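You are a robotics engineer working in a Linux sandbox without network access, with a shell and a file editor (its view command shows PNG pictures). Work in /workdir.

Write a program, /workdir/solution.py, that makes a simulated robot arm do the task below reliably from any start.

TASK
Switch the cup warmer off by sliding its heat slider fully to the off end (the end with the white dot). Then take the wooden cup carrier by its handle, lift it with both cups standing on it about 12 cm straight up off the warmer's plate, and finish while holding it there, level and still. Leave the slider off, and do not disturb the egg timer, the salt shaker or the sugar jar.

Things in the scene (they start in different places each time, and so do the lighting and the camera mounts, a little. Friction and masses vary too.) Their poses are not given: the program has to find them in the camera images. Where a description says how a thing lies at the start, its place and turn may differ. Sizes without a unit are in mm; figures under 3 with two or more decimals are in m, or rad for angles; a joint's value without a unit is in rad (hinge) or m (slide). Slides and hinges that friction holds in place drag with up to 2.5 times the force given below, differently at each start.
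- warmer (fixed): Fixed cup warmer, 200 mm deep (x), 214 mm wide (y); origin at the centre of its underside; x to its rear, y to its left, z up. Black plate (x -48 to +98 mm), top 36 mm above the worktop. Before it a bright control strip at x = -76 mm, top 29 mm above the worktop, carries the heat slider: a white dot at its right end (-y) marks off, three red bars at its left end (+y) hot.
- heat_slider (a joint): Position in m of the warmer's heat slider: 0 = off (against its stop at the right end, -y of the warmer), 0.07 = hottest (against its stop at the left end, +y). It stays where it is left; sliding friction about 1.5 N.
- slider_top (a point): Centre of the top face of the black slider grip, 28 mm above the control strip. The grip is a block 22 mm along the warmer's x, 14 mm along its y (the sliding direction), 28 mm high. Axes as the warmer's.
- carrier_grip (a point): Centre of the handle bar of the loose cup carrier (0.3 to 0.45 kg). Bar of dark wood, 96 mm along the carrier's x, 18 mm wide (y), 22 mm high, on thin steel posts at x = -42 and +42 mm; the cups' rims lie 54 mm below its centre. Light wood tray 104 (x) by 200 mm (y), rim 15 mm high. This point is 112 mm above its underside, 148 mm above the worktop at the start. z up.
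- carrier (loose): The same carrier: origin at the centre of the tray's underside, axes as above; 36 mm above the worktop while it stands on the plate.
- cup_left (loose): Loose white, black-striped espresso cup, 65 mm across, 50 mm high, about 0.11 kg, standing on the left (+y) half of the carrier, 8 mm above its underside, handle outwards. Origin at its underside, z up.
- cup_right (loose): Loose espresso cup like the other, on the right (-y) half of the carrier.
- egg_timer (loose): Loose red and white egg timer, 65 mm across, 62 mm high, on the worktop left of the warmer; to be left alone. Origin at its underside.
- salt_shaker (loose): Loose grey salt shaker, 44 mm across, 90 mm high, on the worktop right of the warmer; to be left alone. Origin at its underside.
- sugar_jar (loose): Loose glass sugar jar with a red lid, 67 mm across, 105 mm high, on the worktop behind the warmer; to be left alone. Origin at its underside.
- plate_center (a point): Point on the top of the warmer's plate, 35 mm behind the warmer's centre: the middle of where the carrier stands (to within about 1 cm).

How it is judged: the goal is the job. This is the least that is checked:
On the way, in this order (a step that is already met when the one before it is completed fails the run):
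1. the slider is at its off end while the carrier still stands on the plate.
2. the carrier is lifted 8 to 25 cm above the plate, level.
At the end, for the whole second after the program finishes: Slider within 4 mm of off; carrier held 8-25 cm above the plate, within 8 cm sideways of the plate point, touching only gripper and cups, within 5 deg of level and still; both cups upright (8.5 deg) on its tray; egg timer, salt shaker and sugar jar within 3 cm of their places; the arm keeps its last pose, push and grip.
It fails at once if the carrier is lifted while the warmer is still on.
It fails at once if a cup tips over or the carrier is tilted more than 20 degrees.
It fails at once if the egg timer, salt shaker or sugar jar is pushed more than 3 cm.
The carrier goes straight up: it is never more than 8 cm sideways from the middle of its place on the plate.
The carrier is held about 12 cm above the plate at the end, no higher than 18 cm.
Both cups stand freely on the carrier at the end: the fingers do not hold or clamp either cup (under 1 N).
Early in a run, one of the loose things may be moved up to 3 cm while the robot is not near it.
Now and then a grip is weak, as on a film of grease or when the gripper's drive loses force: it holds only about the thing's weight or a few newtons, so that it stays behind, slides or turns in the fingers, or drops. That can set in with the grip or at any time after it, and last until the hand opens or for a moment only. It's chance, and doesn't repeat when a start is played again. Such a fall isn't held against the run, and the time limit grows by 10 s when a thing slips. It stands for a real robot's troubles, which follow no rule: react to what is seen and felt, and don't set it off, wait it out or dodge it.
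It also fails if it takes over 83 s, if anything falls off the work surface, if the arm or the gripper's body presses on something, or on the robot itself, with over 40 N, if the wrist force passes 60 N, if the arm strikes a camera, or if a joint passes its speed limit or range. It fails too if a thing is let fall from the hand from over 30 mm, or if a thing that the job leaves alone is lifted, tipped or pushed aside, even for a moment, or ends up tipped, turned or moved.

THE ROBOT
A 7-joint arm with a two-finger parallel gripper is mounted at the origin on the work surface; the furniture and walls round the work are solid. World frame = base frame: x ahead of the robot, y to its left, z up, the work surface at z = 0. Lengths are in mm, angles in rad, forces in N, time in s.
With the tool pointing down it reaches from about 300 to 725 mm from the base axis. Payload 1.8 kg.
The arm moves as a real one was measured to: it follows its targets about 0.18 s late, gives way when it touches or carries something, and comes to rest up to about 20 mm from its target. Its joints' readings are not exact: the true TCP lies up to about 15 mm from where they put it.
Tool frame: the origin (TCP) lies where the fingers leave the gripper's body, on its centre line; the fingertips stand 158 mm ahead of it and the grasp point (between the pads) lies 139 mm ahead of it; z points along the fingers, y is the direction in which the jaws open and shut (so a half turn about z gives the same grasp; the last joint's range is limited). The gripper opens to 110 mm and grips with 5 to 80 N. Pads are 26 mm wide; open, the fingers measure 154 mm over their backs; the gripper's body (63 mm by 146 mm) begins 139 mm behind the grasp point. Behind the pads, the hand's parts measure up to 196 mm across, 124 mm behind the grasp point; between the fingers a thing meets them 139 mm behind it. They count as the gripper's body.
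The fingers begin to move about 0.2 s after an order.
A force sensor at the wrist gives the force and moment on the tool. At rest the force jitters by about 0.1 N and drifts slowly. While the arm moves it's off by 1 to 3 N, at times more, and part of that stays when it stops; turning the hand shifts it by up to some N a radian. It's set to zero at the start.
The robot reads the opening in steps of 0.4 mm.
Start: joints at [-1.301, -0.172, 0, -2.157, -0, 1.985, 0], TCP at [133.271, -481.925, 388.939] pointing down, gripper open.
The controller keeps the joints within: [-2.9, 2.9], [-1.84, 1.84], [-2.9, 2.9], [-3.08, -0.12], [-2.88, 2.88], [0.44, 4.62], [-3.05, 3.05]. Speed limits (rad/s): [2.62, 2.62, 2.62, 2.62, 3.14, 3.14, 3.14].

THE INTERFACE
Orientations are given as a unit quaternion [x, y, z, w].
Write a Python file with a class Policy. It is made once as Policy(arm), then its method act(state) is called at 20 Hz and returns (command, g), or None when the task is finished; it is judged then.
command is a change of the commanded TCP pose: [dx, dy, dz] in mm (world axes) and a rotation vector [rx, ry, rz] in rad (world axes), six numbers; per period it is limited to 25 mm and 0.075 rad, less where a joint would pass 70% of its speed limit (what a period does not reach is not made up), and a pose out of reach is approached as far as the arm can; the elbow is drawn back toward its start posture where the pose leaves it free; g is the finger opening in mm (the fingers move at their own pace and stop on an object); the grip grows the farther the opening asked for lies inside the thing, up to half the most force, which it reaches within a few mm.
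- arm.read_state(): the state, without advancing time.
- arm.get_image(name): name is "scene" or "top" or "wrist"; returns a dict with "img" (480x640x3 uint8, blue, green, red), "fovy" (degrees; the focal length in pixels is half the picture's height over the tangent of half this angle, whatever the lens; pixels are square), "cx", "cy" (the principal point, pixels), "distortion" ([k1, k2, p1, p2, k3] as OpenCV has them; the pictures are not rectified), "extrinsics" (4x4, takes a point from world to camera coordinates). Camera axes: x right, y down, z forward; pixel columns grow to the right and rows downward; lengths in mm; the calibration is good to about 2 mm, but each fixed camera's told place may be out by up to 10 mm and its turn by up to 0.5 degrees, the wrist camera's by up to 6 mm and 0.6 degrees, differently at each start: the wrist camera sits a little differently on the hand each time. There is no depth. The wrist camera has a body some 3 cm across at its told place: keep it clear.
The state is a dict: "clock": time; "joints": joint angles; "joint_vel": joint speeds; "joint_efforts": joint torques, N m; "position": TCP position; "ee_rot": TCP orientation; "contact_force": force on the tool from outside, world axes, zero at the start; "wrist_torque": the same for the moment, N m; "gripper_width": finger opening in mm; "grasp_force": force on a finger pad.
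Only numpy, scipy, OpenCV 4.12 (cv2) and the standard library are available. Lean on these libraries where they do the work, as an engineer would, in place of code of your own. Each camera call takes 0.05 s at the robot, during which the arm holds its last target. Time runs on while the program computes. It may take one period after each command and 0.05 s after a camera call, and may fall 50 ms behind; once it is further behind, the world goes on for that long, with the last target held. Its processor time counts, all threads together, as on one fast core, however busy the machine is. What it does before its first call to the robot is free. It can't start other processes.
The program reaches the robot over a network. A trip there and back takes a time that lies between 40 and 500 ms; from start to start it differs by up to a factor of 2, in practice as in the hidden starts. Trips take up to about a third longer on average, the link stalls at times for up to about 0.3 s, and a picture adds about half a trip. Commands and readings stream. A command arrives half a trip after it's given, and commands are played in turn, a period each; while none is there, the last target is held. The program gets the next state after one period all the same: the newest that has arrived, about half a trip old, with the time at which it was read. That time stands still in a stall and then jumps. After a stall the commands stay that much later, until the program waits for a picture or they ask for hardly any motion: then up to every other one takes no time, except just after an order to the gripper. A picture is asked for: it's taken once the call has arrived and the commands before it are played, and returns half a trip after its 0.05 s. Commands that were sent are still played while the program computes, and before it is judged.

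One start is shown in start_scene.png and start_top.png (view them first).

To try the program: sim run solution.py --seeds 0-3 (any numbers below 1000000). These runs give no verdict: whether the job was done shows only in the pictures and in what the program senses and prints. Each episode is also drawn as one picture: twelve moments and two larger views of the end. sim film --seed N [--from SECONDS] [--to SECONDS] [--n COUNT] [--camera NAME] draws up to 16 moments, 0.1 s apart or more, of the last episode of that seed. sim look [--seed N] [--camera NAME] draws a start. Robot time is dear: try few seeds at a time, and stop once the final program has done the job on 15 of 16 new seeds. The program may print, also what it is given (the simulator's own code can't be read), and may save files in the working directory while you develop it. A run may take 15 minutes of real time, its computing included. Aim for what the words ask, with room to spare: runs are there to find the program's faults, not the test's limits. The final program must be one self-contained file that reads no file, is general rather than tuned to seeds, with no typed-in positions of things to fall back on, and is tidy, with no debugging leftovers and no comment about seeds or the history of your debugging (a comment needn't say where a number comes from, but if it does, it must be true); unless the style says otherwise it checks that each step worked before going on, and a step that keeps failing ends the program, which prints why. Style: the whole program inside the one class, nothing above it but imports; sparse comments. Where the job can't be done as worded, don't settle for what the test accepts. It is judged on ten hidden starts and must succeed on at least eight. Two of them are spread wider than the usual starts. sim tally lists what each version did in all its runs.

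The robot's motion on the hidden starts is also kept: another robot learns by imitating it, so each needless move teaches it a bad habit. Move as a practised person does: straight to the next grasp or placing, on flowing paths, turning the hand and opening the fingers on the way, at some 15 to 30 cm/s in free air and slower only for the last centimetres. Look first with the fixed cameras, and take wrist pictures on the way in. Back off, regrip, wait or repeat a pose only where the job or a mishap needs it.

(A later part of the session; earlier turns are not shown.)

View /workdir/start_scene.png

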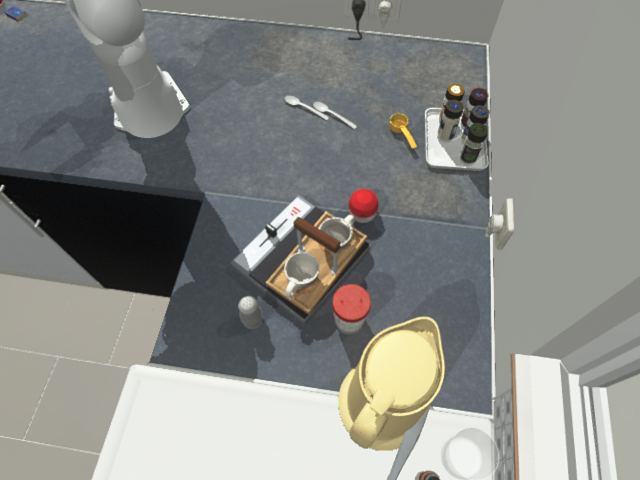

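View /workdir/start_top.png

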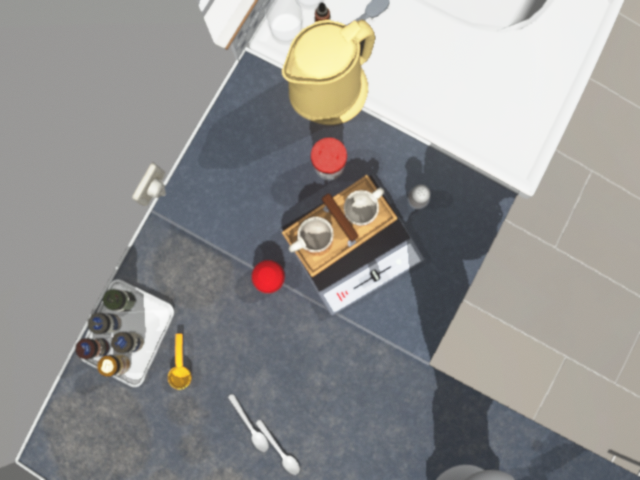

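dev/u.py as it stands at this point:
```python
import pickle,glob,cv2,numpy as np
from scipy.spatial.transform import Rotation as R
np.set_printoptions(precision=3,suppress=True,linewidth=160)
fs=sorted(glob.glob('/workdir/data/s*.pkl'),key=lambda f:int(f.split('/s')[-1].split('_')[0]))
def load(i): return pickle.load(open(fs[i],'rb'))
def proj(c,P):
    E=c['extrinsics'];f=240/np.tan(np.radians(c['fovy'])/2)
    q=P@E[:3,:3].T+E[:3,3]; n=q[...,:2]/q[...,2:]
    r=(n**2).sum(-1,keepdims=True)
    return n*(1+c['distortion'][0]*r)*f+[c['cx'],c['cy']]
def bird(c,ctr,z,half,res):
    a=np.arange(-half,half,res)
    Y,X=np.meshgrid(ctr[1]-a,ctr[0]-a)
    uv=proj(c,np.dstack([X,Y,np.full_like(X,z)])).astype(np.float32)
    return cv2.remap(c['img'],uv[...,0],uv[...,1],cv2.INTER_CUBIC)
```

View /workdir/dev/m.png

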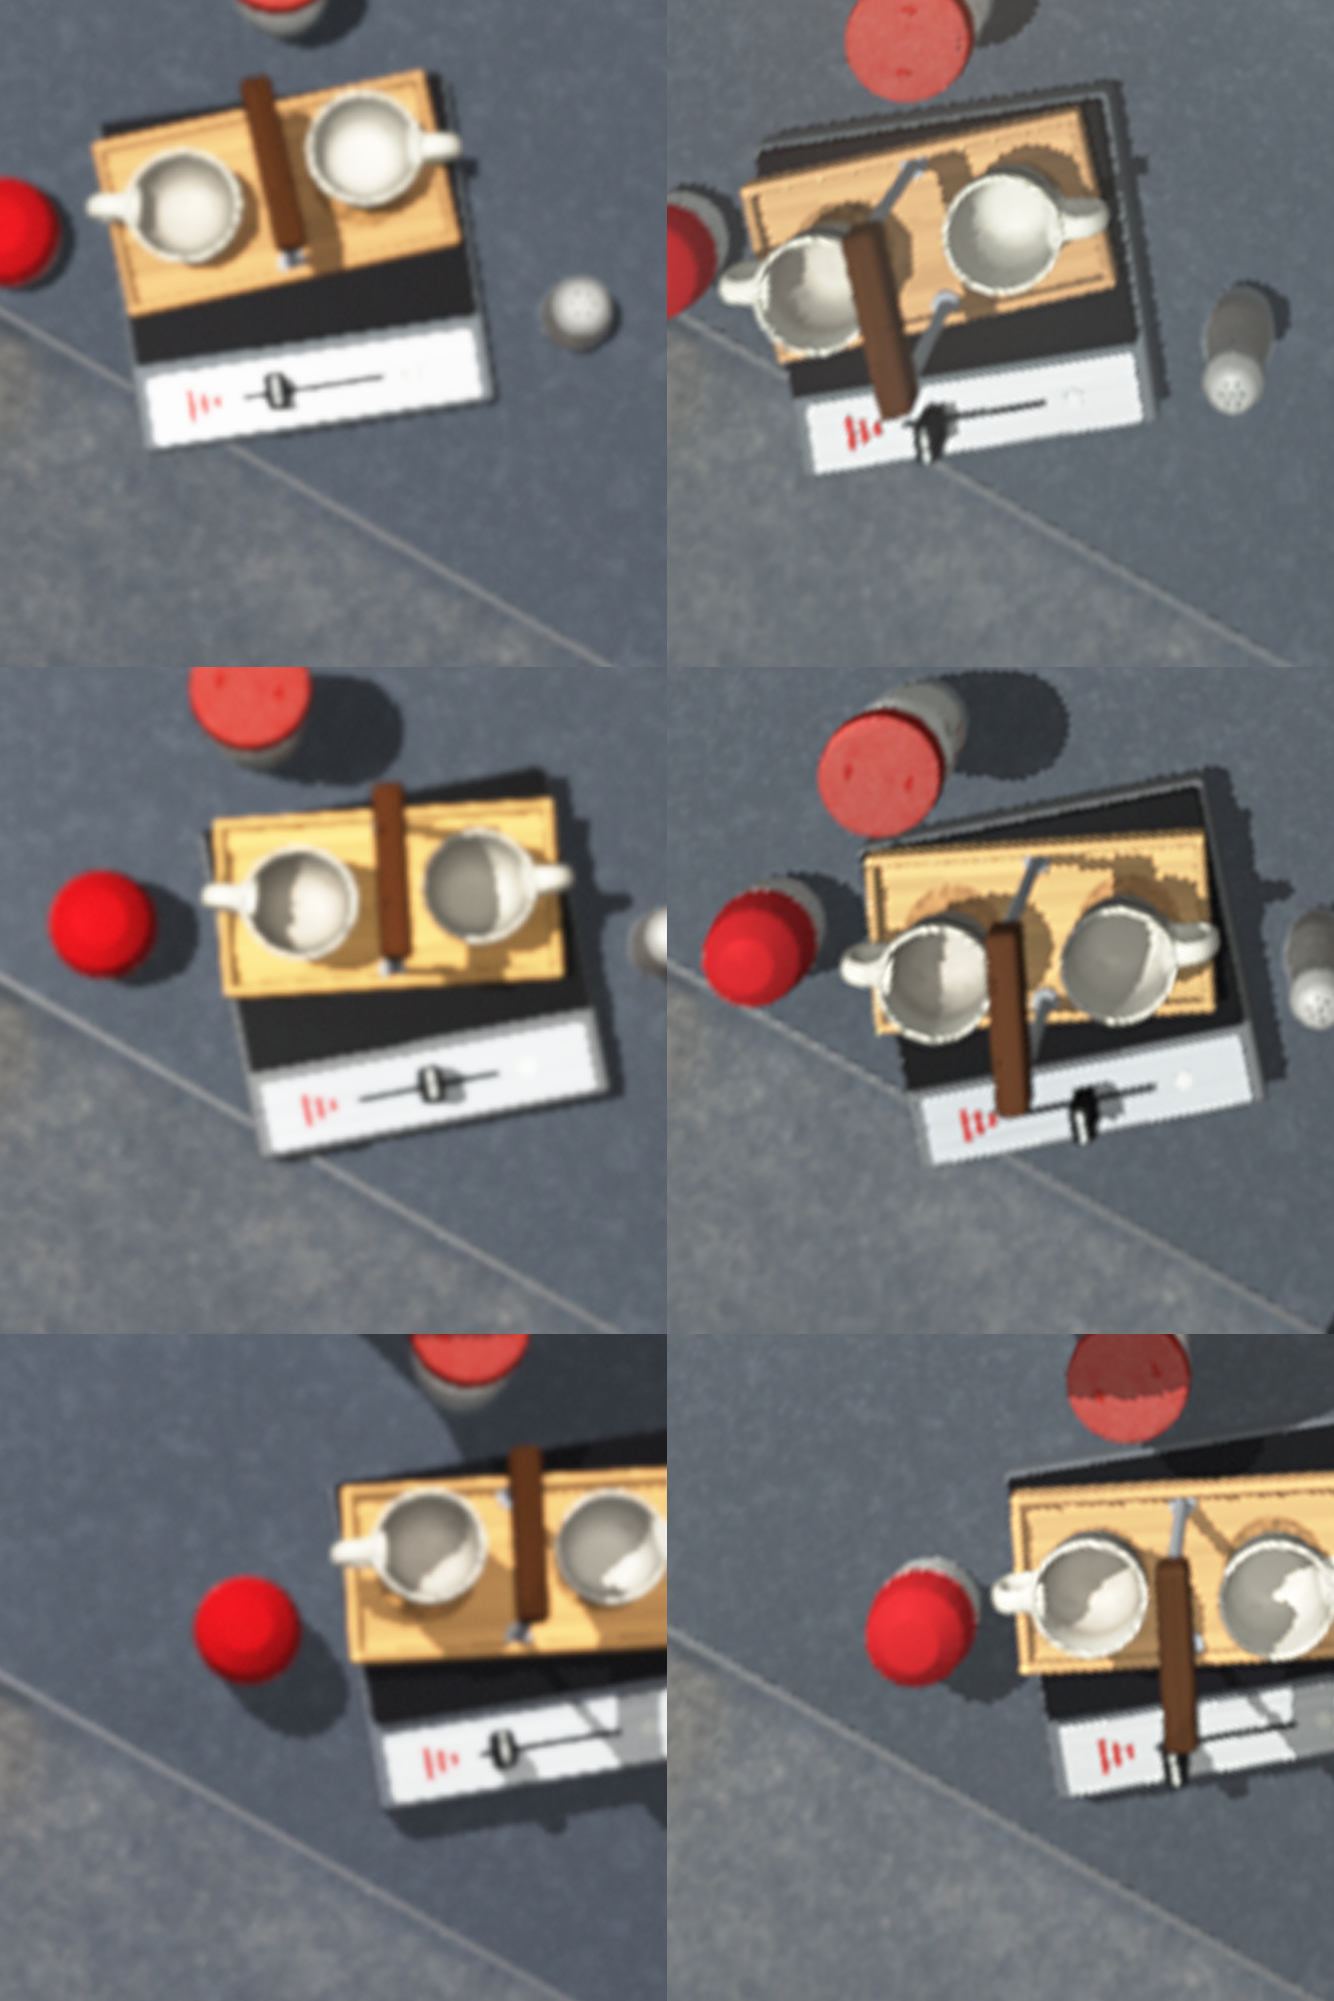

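```bash
cd /workdir; cat > dev/coarse.py <<'E'
import cv2,numpy as np
def proj(c,P):
    E=c['extrinsics'];f=240/np.tan(np.radians(c['fovy'])/2)
    q=P@E[:3,:3].T+E[:3,3]; n=q[...,:2]/q[...,2:]
    r=(n**2).sum(-1,keepdims=True)
    return n*(1+c['distortion'][0]*r)*f+[c['cx'],c['cy']]
def coarse(c):
    res=3.;a=np.arange(-120,121)*res
    ctr=np.array([450,250.])
    X,Y=np.meshgrid(ctr[0]+a,ctr[1]+a)
    uv=proj(c,np.dstack([X,Y,np.full_like(X,29)])).astype(np.float32)
    im=cv2.remap(c['img'],uv[...,0],uv[...,1],cv2.INTER_LINEAR).astype(np.float32)
    g=im[...,1]
    x,y=np.meshgrid(np.arange(-12,13)*res,np.arange(-39,40)*res)
    t=((abs(x)<=21)&(abs(y)<=100)).astype(np.float32); t[(abs(x)<2)&(abs(y)<42)]=.2
    best=(-1,)
    for deg in range(-88,90,4):
        co,s=np.cos(np.radians(deg)),np.sin(np.radians(deg))
        A=np.array([[co,-s],[s,co]]);M=np.c_[A,120-A@[120,120]]
        w=cv2.warpAffine(g,M,(241,241),flags=cv2.INTER_LINEAR|cv2.WARP_INVERSE_MAP)
        _,v,_,l=cv2.minMaxLoc(cv2.matchTemplate(w,t,cv2.TM_CCOEFF_NORMED))
        if v>best[0]: best=(v,ctr+A@(np.array(l)+[12,39]-120)*res,np.radians(deg))
    return best
E
cat > dev/t.py <<'E'
from u import *
from coarse import coarse
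import time
for i in range(12):
    d=load(i);t=time.time();print(coarse(d['top']),coarse(d['scene']),time.time()-t)
cv2.imwrite('dev/m.png',np.vstack([np.hstack([load(j)['wrist']['img'][200:] for j in range(i,i+3)]) for i in range(0,12,3)]))
E
python3 dev/t.py
(cat dev/coarse.py; cat <<'E'
import pickle,os
from scipy.spatial.transform import Rotation as R
class Policy:
    def __init__(s,arm):
        s.arm=arm; s.log=[]; s.pics=[]; s.gen=s.run(); s.g=110
    def act(s,st):
        s.st=st
        r=next(s.gen,None)
        if r is None:
            pickle.dump((s.log,s.pics),open('/workdir/data/p%d.pkl'%len([f for f in os.listdir('/workdir/data') if f[0]=='p']),'wb'))
        else: s.log.append((st,s.p.copy(),s.yaw,s.g))
        return r
    def pic(s,n):
        c=s.arm.get_image(n); s.pics.append((n,len(s.log),c,s.arm.read_state())); return c
    def to(s,p,yaw):
        d=np.r_[p-s.p,0,0,yaw-s.yaw]; s.p=p.copy(); s.yaw=yaw
        return d,s.g
    def move(s,p,yaw,T,polar=False):
        p0,y0=s.p.copy(),s.yaw; n=int(T*20)
        for i in range(1,n+1):
            u=i/n;u=u*u*(3-2*u); q=p0+(p-p0)*u
            if polar:
                r=np.hypot(*p0[:2])*(1-u)+np.hypot(*p[:2])*u; a=np.arctan2(p0[1],p0[0])*(1-u)+np.arctan2(p[1],p[0])*u
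                q[:2]=r*np.cos(a),r*np.sin(a)
            yield s.to(q,y0+(yaw-y0)*u)
    def hold(s,n):
        for i in range(n): yield s.to(s.p,s.yaw)
    def run(s):
        s.p=s.st['position'].copy(); M=R.from_quat(s.st['ee_rot']).as_matrix(); s.yaw=np.arctan2(M[1,0],M[0,0])
        v,c,yaw=coarse(s.pic('top'))
        A=R.from_euler('z',yaw).as_matrix()
        W=lambda x,y,z: np.r_[c,0]+A@[x+76,y,z+158]
        s.g=44
        yield from s.move(W(-105,10,135),yaw,4,True)
        s.pic('wrist')
        yield from s.hold(20)
        s.pic('wrist')
        yield from s.move(W(-90,10,95),yaw,.7)
        yield from s.hold(20)
        s.pic('wrist')
        yield from s.move(W(-90,-50,95),yaw,1.2)
        yield from s.hold(20)
        s.pic('wrist')
        yield from s.move(W(-90,-45,200),yaw,.8)
        yield from s.move(W(-35,-30,205),yaw,.6)
        s.pic('wrist')
        yield from s.hold(20)
        s.pic('wrist')
        yield from s.move(W(35,0,200),yaw,.8)
        yield from s.hold(20)
        s.pic('wrist')
        s.pic('scene');s.pic('top')
        yield from s.hold(1)
E
) > dev/probe1.py; sim run dev/probe1.py --seeds 0
```

View /workdir/dev/m.png

```text
(0.9004443287849426, array([469.591, 283.048]), np.float64(0.13962634015954636)) (0.7714711427688599, array([453.902, 286.902]), np.float64(0.13962634015954636)) 0.23619437217712402
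(0.8866713047027588, array([353.393, 250.267]), np.float64(0.6283185307179586)) (0.7212805151939392, array([368.163, 235.041]), np.float64(0.6283185307179586)) 0.22023344039916992
(0.8999142646789551, array([379.964, 215.534]), np.float64(0.4188790204786391)) (0.684840202331543, array([384.225, 220.715]), np.float64(0.4188790204786391)) 0.20195722579956055
(0.879635751247406, array([448.681, 212.915]), np.float64(0.20943951023931956)) (0.7600500583648682, array([441.565, 217.537]), np.float64(0.20943951023931956)) 0.2059330940246582
(0.8772404193878174, array([482.279, 256.861]), np.float64(0.20943951023931956)) (0.8050309419631958, array([479.968, 253.303]), np.float64(0.20943951023931956)) 0.19049811363220215
(0.883634090423584, array([464.502, 166.773]), np.float64(0.2792526803190927)) (0.7749000787734985, array([469.04 , 161.833]), np.float64(0.2792526803190927)) 0.1965010166168213
(0.8815138936042786, array([428.504, 133.63 ]), np.float64(0.3490658503988659)) (0.7913477420806885, array([433.117, 138.501]), np.float64(0.3490658503988659)) 0.20447635650634766
(0.9049579501152039, array([396.799, 294.042]), np.float64(0.2792526803190927)) (0.7105685472488403, array([388.551, 301.04 ]), np.float64(0.2792526803190927)) 0.19273090362548828
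(0.8579525351524353, array([409.286, 139.658]), np.float64(0.5585053606381855)) (0.8082848191261292, array([424.232, 138.385]), np.float64(0.5585053606381855)) 0.19120264053344727
(0.8715435862541199, array([417.567, 279.259]), np.float64(0.5585053606381855)) (0.7716005444526672, array([400.077, 278.943]), np.float64(0.5585053606381855)) 0.20253658294677734
(0.8983717560768127, array([476.523, 197.364]), np.float64(0.20943951023931956)) (0.8106486201286316, array([478.21 , 203.857]), np.float64(0.20943951023931956)) 0.1963977813720703
(0.8622596859931946, array([456.118, 141.798]), np.float64(0.13962634015954636)) (0.7837275266647339, array([459.924, 136.274]), np.float64(0.13962634015954636)) 0.19881629943847656
seed 0: ran (20.27 s)
  peaks (forces smoothed over 0.04 s; joint_speed as a share of its limit): {'wrist_N': 1.47, 'joint_speed': 0.21}
seed 0 drawn, picture: /workdir/pics/film_13_0.png
1 run
```

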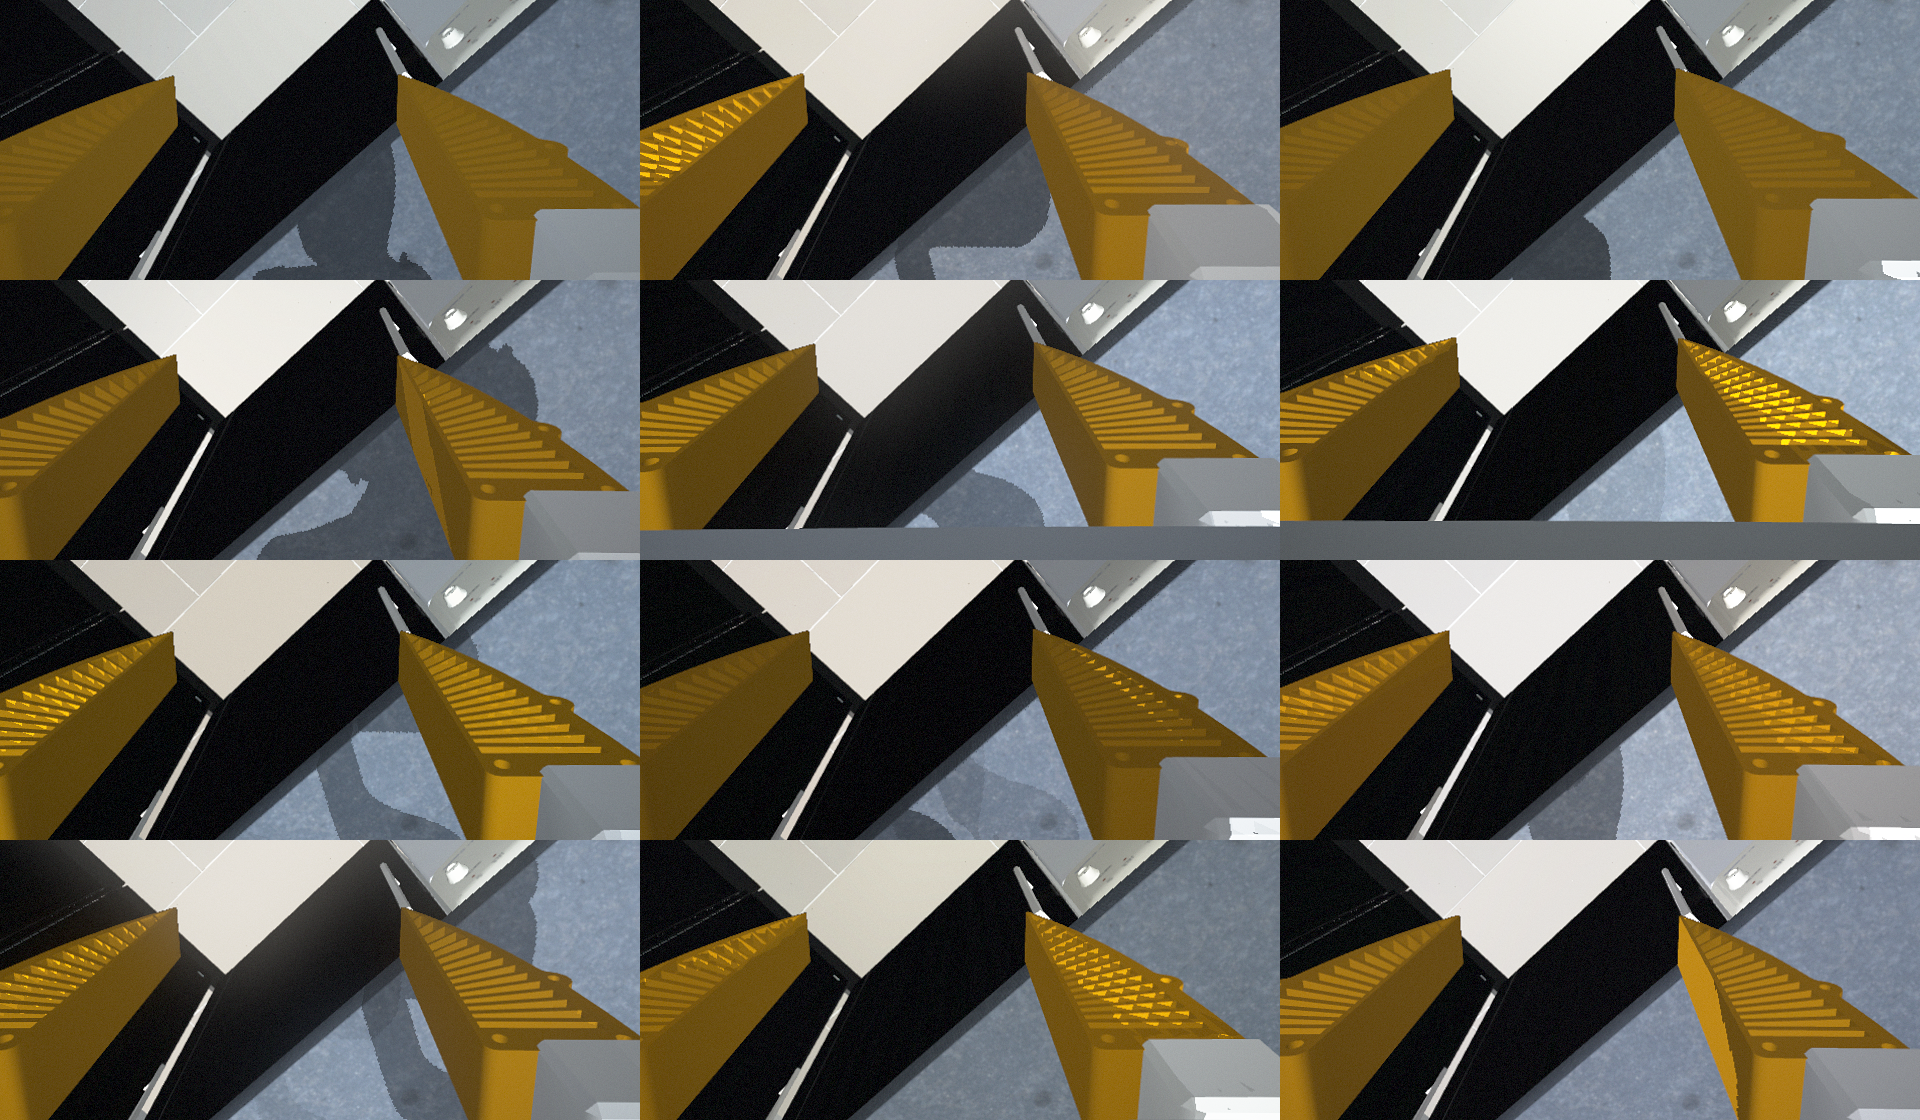

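```bash
cd /workdir; cat > dev/t.py <<'E'
from u import *
import sys
log,pics=pickle.load(open('data/p0.pkl','rb'))
ims=[p[2]['img'] for p in pics]
cv2.imwrite('dev/m.png',np.vstack([np.hstack(ims[i:i+3]) for i in (1,4,7)]))
for n,k,c,st in pics:
    C=np.linalg.inv(c['extrinsics']); print(n,k,st['clock'],C[:3,3]-C[:3,:3]@np.array([[0,-.975,-.221],[1,0,.001],[-.001,-.221,.975]]).T@[72.37,18.35,-63.85],st['position'])
for i,(st,p,yaw,g) in enumerate(log):
    if i%4==0 or i<8:
        e=(R.from_quat(st['ee_rot'])*(R.from_euler('z',yaw)*R.from_euler('x',np.pi)).inv()).as_rotvec()
        print(i,'%.2f'%st['clock'],p.round(1),(st['position']-p).round(1),np.degrees(e).round(1),st['contact_force'].round(1),st['gripper_width'])
E
python3 dev/t.py
```

View /workdir/dev/m.png

View /workdir/pics/film_13_0.png

```text
top 0 0.4 [ 325.232  299.382 1333.098] [ 133.467 -482.637  384.113]
wrist 80 4.9667 [440.416 286.905 296.214] [437.902 290.913 295.517]
wrist 100 6.5333 [439.218 289.066 295.18 ] [439.161 289.126 295.149]
wrist 134 8.7833 [452.778 289.495 249.809] [452.764 289.495 249.702]
wrist 178 11.5583 [467.741 233.982 249.415] [467.687 234.038 249.408]
wrist 206 13.5167 [495.51  249.728 362.194] [512.814 257.278 359.351]
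wrist 226 15.0833 [515.306 259.086 358.63 ] [515.278 259.084 358.625]
wrist 262 17.45 [580.129 298.21  354.283] [580.106 298.198 354.279]
scene 262 18.0083 [934.716  74.422 800.354] [580.108 298.194 354.277]
top 262 18.575 [ 325.232  299.382 1333.098] [580.106 298.196 354.275]
0 0.00 [ 133.9 -482.5  384.1] [-0.4 -0.1  0. ] [ 0.5  0.1 -0. ] [0. 0. 0.] 110.376
1 0.45 [ 135.2 -482.2  383.9] [-1.7 -0.4  0.2] [ 0.5  0.1 -0.2] [ 0.  -0.1  0. ] 110.376
2 0.50 [ 137.2 -481.7  383.7] [-3.8 -0.9  0.4] [ 0.5  0.1 -0.3] [-0.  -0.1 -0. ] 110.376
3 0.55 [ 140.1 -480.9  383.5] [-6.6 -1.7  0.7] [ 0.5  0.1 -0.6] [-0.1 -0.1 -0. ] 110.376
4 0.60 [ 143.7 -480.   383.1] [-10.3  -2.7   1. ] [ 0.5  0.1 -0.9] [-0.  -0.1  0. ] 110.376
5 0.65 [ 148.1 -478.8  382.7] [-14.6  -3.9   1.5] [ 0.5  0.1 -1.3] [-0.  -0.1  0. ] 110.376
6 0.70 [ 153.2 -477.3  382.1] [-19.7  -5.3   2. ] [ 0.5  0.1 -1.8] [-0.1 -0.1 -0. ] 110.376
7 0.75 [ 158.9 -475.6  381.6] [-25.5  -7.    2.6] [ 0.5  0.2 -2.3] [ 0.  -0.   0.1] 110.376
8 0.79 [ 165.4 -473.6  380.9] [-31.9  -9.    3.2] [ 0.5  0.2 -2.9] [ 0. -0. -0.] 110.376
12 1.00 [ 197.  -462.3  377.7] [-62.9 -20.2   6.4] [ 0.5  0.2 -5.8] [-0.3 -0.1 -0.3] 99.03600000000002
16 1.20 [ 236.5 -444.7  373.5] [-92.8 -35.   10.4] [ 0.5  0.3 -8.4] [-0.3  0.5 -0.3] 46.11600000000001
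20 1.40 [ 281.3 -419.4  368.6] [-114.3  -52.8   13.8] [  0.5   0.6 -10.1] [-0.9  1.2 -0.5] 43.848000000000006
24 1.60 [ 328.8 -385.4  363. ] [-128.4  -74.3   16.3] [  0.7   0.9 -11.8] [-1.1  0.8  0.2] 43.848000000000006
28 1.80 [ 376.  -342.1  356.9] [-133.8  -99.4   18.4] [  0.6   1.  -13.4] [-2.1  0.2 -0.3] 43.848000000000006
32 2.00 [ 419.7 -289.8  350.4] [-131.  -125.2   19.8] [  0.5   1.  -14.7] [-1.7 -0.4  0.1] 43.848000000000006
36 2.20 [ 457.5 -229.8  343.7] [-120.3 -149.5   20.7] [  0.4   1.1 -15.7] [-3.4 -0.7  0.2] 43.848000000000006
40 2.40 [ 487.  -163.8  336.8] [-102.4 -170.3   21.3] [  0.3   1.1 -16.3] [-2.4 -0.7 -1. ] 43.848000000000006
44 2.60 [507.  -94.4 330.1] [ -79.  -185.6   21.6] [  0.2   1.1 -16.5] [-3.3 -1.7 -0.3] 43.848000000000006
48 2.79 [516.9 -24.5 323.4] [ -53.6 -196.6   21.7] [  0.1   1.1 -16.7] [-2.7 -0.4 -1.1] 43.848000000000006
52 3.00 [517.5  43.  317.1] [ -24.8 -194.3   21. ] [ -0.1   1.  -16. ] [-4.6 -2.8  0.6] 43.848000000000006
56 3.20 [510.1 105.6 311.3] [   0.8 -186.9   20.1] [ -0.1   1.  -15.2] [-4.6 -1.8 -0.3] 43.848000000000006
60 3.40 [496.9 161.1 306. ] [  22.  -172.1   18.9] [ -0.1   1.  -14. ] [-5.4 -2.1  0.7] 43.848000000000006
64 3.60 [480.7 207.7 301.4] [  36.8 -151.5   17.4] [  0.    1.  -12.6] [-5.9 -1.6 -1.5] 43.848000000000006
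68 3.80 [464.2 244.4 297.7] [  44.1 -126.4   15.4] [  0.2   1.1 -10.8] [-4.9 -2.5  0.7] 43.848000000000006
72 4.00 [450.4 270.5 295. ] [ 43.5 -98.5  13.1] [ 0.3  1.2 -8.6] [-6.7 -1.6 -0.3] 43.848000000000006
76 4.20 [441.6 285.4 293.4] [ 35.3 -68.5  10.3] [ 0.5  1.3 -6.1] [-5.3 -3.4  0.8] 43.848000000000006
80 4.40 [439.5 288.9 293. ] [ 21.  -37.3   7.1] [ 0.4  1.4 -3.2] [-7.  -2.5 -0. ] 43.848000000000006
84 5.17 [439.5 288.9 293. ] [-0.5  0.4  2.4] [0.2 1.4 0.6] [-6.5 -4.2 -0.1] 43.848000000000006
88 5.37 [439.5 288.9 293. ] [-0.3  0.2  2.3] [0.2 1.4 0.5] [-6.3 -3.7  0.2] 43.848000000000006
92 5.57 [439.5 288.9 293. ] [-0.3  0.1  2.3] [0.2 1.4 0.5] [-6.5 -3.8  0.2] 43.848000000000006
96 5.77 [439.5 288.9 293. ] [-0.3  0.2  2.3] [0.2 1.4 0.6] [-6.4 -3.8  0.1] 43.848000000000006
100 5.97 [439.7 288.9 292.4] [-0.5  0.2  2.8] [0.2 1.4 0.6] [-6.3 -3.8  0.2] 43.848000000000006
104 6.73 [443.8 289.5 281.3] [-4.7 -0.4 13.8] [0.2 1.4 0.6] [-6.3 -3.7  0.1] 43.848000000000006
108 6.93 [450.  290.4 264.7] [-10.8  -1.3  30.5] [0.2 1.4 0.6] [-6.4 -3.6  0.1] 43.848000000000006
112 7.12 [454.1 291.  253.6] [-14.2  -1.9  40.7] [0.2 1.3 0.6] [-6.8 -3.3  1. ] 43.848000000000006
116 7.33 [454.3 291.  253. ] [-10.5  -1.9  31.4] [0.2 1.  0.8] [-6.2 -4.   0.4] 43.848000000000006
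120 7.53 [454.3 291.  253. ] [-4.8 -1.8 13.5] [0.2 1.1 0.8] [-5.9 -3.1 -0.2] 43.848000000000006
124 7.73 [454.3 291.  253. ] [-1.8 -1.9 -0.5] [0.2 1.4 0.7] [-6.3 -3.1 -0.7] 43.848000000000006
128 7.93 [454.3 291.  253. ] [-1.7 -1.6 -2.6] [0.1 1.5 0.8] [-6.1 -3.3  0.1] 43.848000000000006
132 8.13 [454.3 291.  253. ] [-1.9 -1.2 -2.8] [0.  1.4 0.8] [-6.2 -3.6  0. ] 43.848000000000006
136 8.89 [454.7 288.4 253. ] [-1.9  1.1 -3.3] [-0.2  1.3  0.8] [-6.3 -3.6  0.2] 43.848000000000006
140 9.09 [456.1 278.8 253. ] [-3.3 10.7 -3.3] [-0.2  1.3  0.8] [-6.5 -3.7  0.2] 43.848000000000006
144 9.29 [458. 265. 253.] [-5.1 24.4 -3.3] [-0.2  1.3  0.8] [-6.3 -3.6  0.1] 43.848000000000006
148 9.49 [460.  250.4 253. ] [-5.7 36.6 -3.4] [-0.3  1.2  0.5] [-6.7 -3.3  0.1] 43.848000000000006
152 9.69 [461.7 238.2 253. ] [-2.7 41.  -3.6] [-0.4  1.2 -0.4] [-6.1 -3.6  0.1] 43.848000000000006
156 9.89 [462.6 231.9 253. ] [ 1.4 34.8 -4.4] [-0.6  1.3 -0.7] [-6.9 -3.5 -0.1] 43.848000000000006
160 10.09 [462.7 231.6 253. ] [ 3.8 20.7 -4.7] [-0.8  1.3 -0.7] [-5.8 -3.4  0.1] 43.848000000000006
164 10.29 [462.7 231.6 253. ] [ 4.8  9.3 -4.1] [-0.9  1.2 -0.7] [-6.2 -4.   0.2] 43.848000000000006
168 10.49 [462.7 231.6 253. ] [ 4.9  3.7 -3.6] [-0.9  1.2 -0.7] [-6.1 -3.7 -0.1] 43.848000000000006
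172 10.69 [462.7 231.6 253. ] [ 4.7  3.2 -3.5] [-0.9  1.1 -0.7] [-6.2 -3.3  0.1] 43.848000000000006
176 10.89 [462.7 231.6 253. ] [ 4.8  2.9 -3.6] [-0.9  1.1 -0.7] [-6.2 -3.3  0.2] 43.848000000000006
180 11.66 [462.6 232.  262.7] [  5.1   2.  -13.3] [-1.   1.1 -0.7] [-6.4 -3.4 -0.1] 43.848000000000006
184 11.86 [462.4 233.6 295.7] [  5.3   0.4 -46.3] [-1.   1.1 -0.7] [-6.4 -3.3 -0.1] 43.848000000000006
188 12.06 [462.2 235.4 333.6] [  5.6  -1.4 -84.1] [-1.   1.1 -0.7] [-6.3 -3.2 -0.6] 43.848000000000006
192 12.26 [462.  236.5 356.8] [  6.5  -1.7 -99.4] [-0.7  0.4 -0.7] [-6.3 -2.4 -1.2] 43.848000000000006
196 12.46 [470.2 240.1 358.8] [ -2.4  -4.4 -70.8] [-0.7 -0.  -0.5] [-7.1 -2.9 -0. ] 43.848000000000006
200 12.66 [494.7 250.6 361.1] [-27.6 -13.8 -30.4] [-0.7 -0.5 -0.4] [-6.1 -4.1  0.8] 43.848000000000006
204 12.86 [513.3 258.6 362.9] [-47.4 -21.3  -7.5] [-0.5 -1.1 -0.4] [-6.9 -3.8  0.9] 43.848000000000006
208 13.62 [514.4 259.  363. ] [ 0.6 -0.6 -5.2] [-0.1 -0.9 -0.7] [-6.  -3.4 -0.7] 43.848000000000006
212 13.82 [514.4 259.  363. ] [ 0.8 -0.1 -4.9] [-0.2 -0.8 -0.7] [-6.2 -3.8 -0.2] 43.848000000000006
216 14.02 [514.4 259.  363. ] [ 0.9  0.1 -4.4] [-0.1 -0.8 -0.7] [-6.4 -3.4 -0. ] 43.848000000000006
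220 14.22 [514.4 259.  363. ] [ 0.9  0.1 -4.4] [-0.2 -0.8 -0.7] [-6.4 -3.5 -0.1] 43.848000000000006
224 14.42 [514.4 259.  363. ] [ 0.9  0.1 -4.4] [-0.2 -0.8 -0.7] [-6.4 -3.4 -0. ] 43.848000000000006
228 15.18 [520.4 262.7 362.5] [-5.1 -3.6 -3.9] [-0.2 -0.8 -0.7] [-6.4 -3.4 -0.1] 43.848000000000006
232 15.38 [540.9 275.1 361. ] [-25.6 -16.   -2.3] [-0.2 -0.8 -0.7] [-6.4 -3.5 -0.2] 43.848000000000006
236 15.58 [564.4 289.3 359.2] [-49.1 -30.2  -0.4] [-0.2 -0.8 -0.7] [-6.4 -3.8 -0.3] 43.848000000000006
240 15.78 [578.8 298.1 358.1] [-59.  -35.9   2.8] [-0.1 -1.  -0.6] [-6.6 -3.5 -0.2] 43.848000000000006
244 15.98 [579.5 298.5 358. ] [-42.6 -25.5   4.1] [ 0.1 -1.1 -0.5] [-6.5 -3.7  0.2] 43.848000000000006
248 16.18 [579.5 298.5 358. ] [-19.6 -11.7   0.8] [ 0.2 -1.  -0.3] [-5.9 -3.8  0.3] 43.848000000000006
252 16.38 [579.5 298.5 358. ] [-3.5 -2.5 -4.2] [ 0.2 -0.8 -0.2] [-6.1 -3.6 -0.5] 43.848000000000006
256 16.58 [579.5 298.5 358. ] [ 0.3 -0.5 -5.5] [ 0.2 -0.6 -0.2] [-6.  -3.4 -0.5] 43.848000000000006
260 16.78 [579.5 298.5 358. ] [ 0.5 -0.3 -3.9] [ 0.2 -0.7 -0.2] [-6.4 -3.4 -0.2] 43.848000000000006
```

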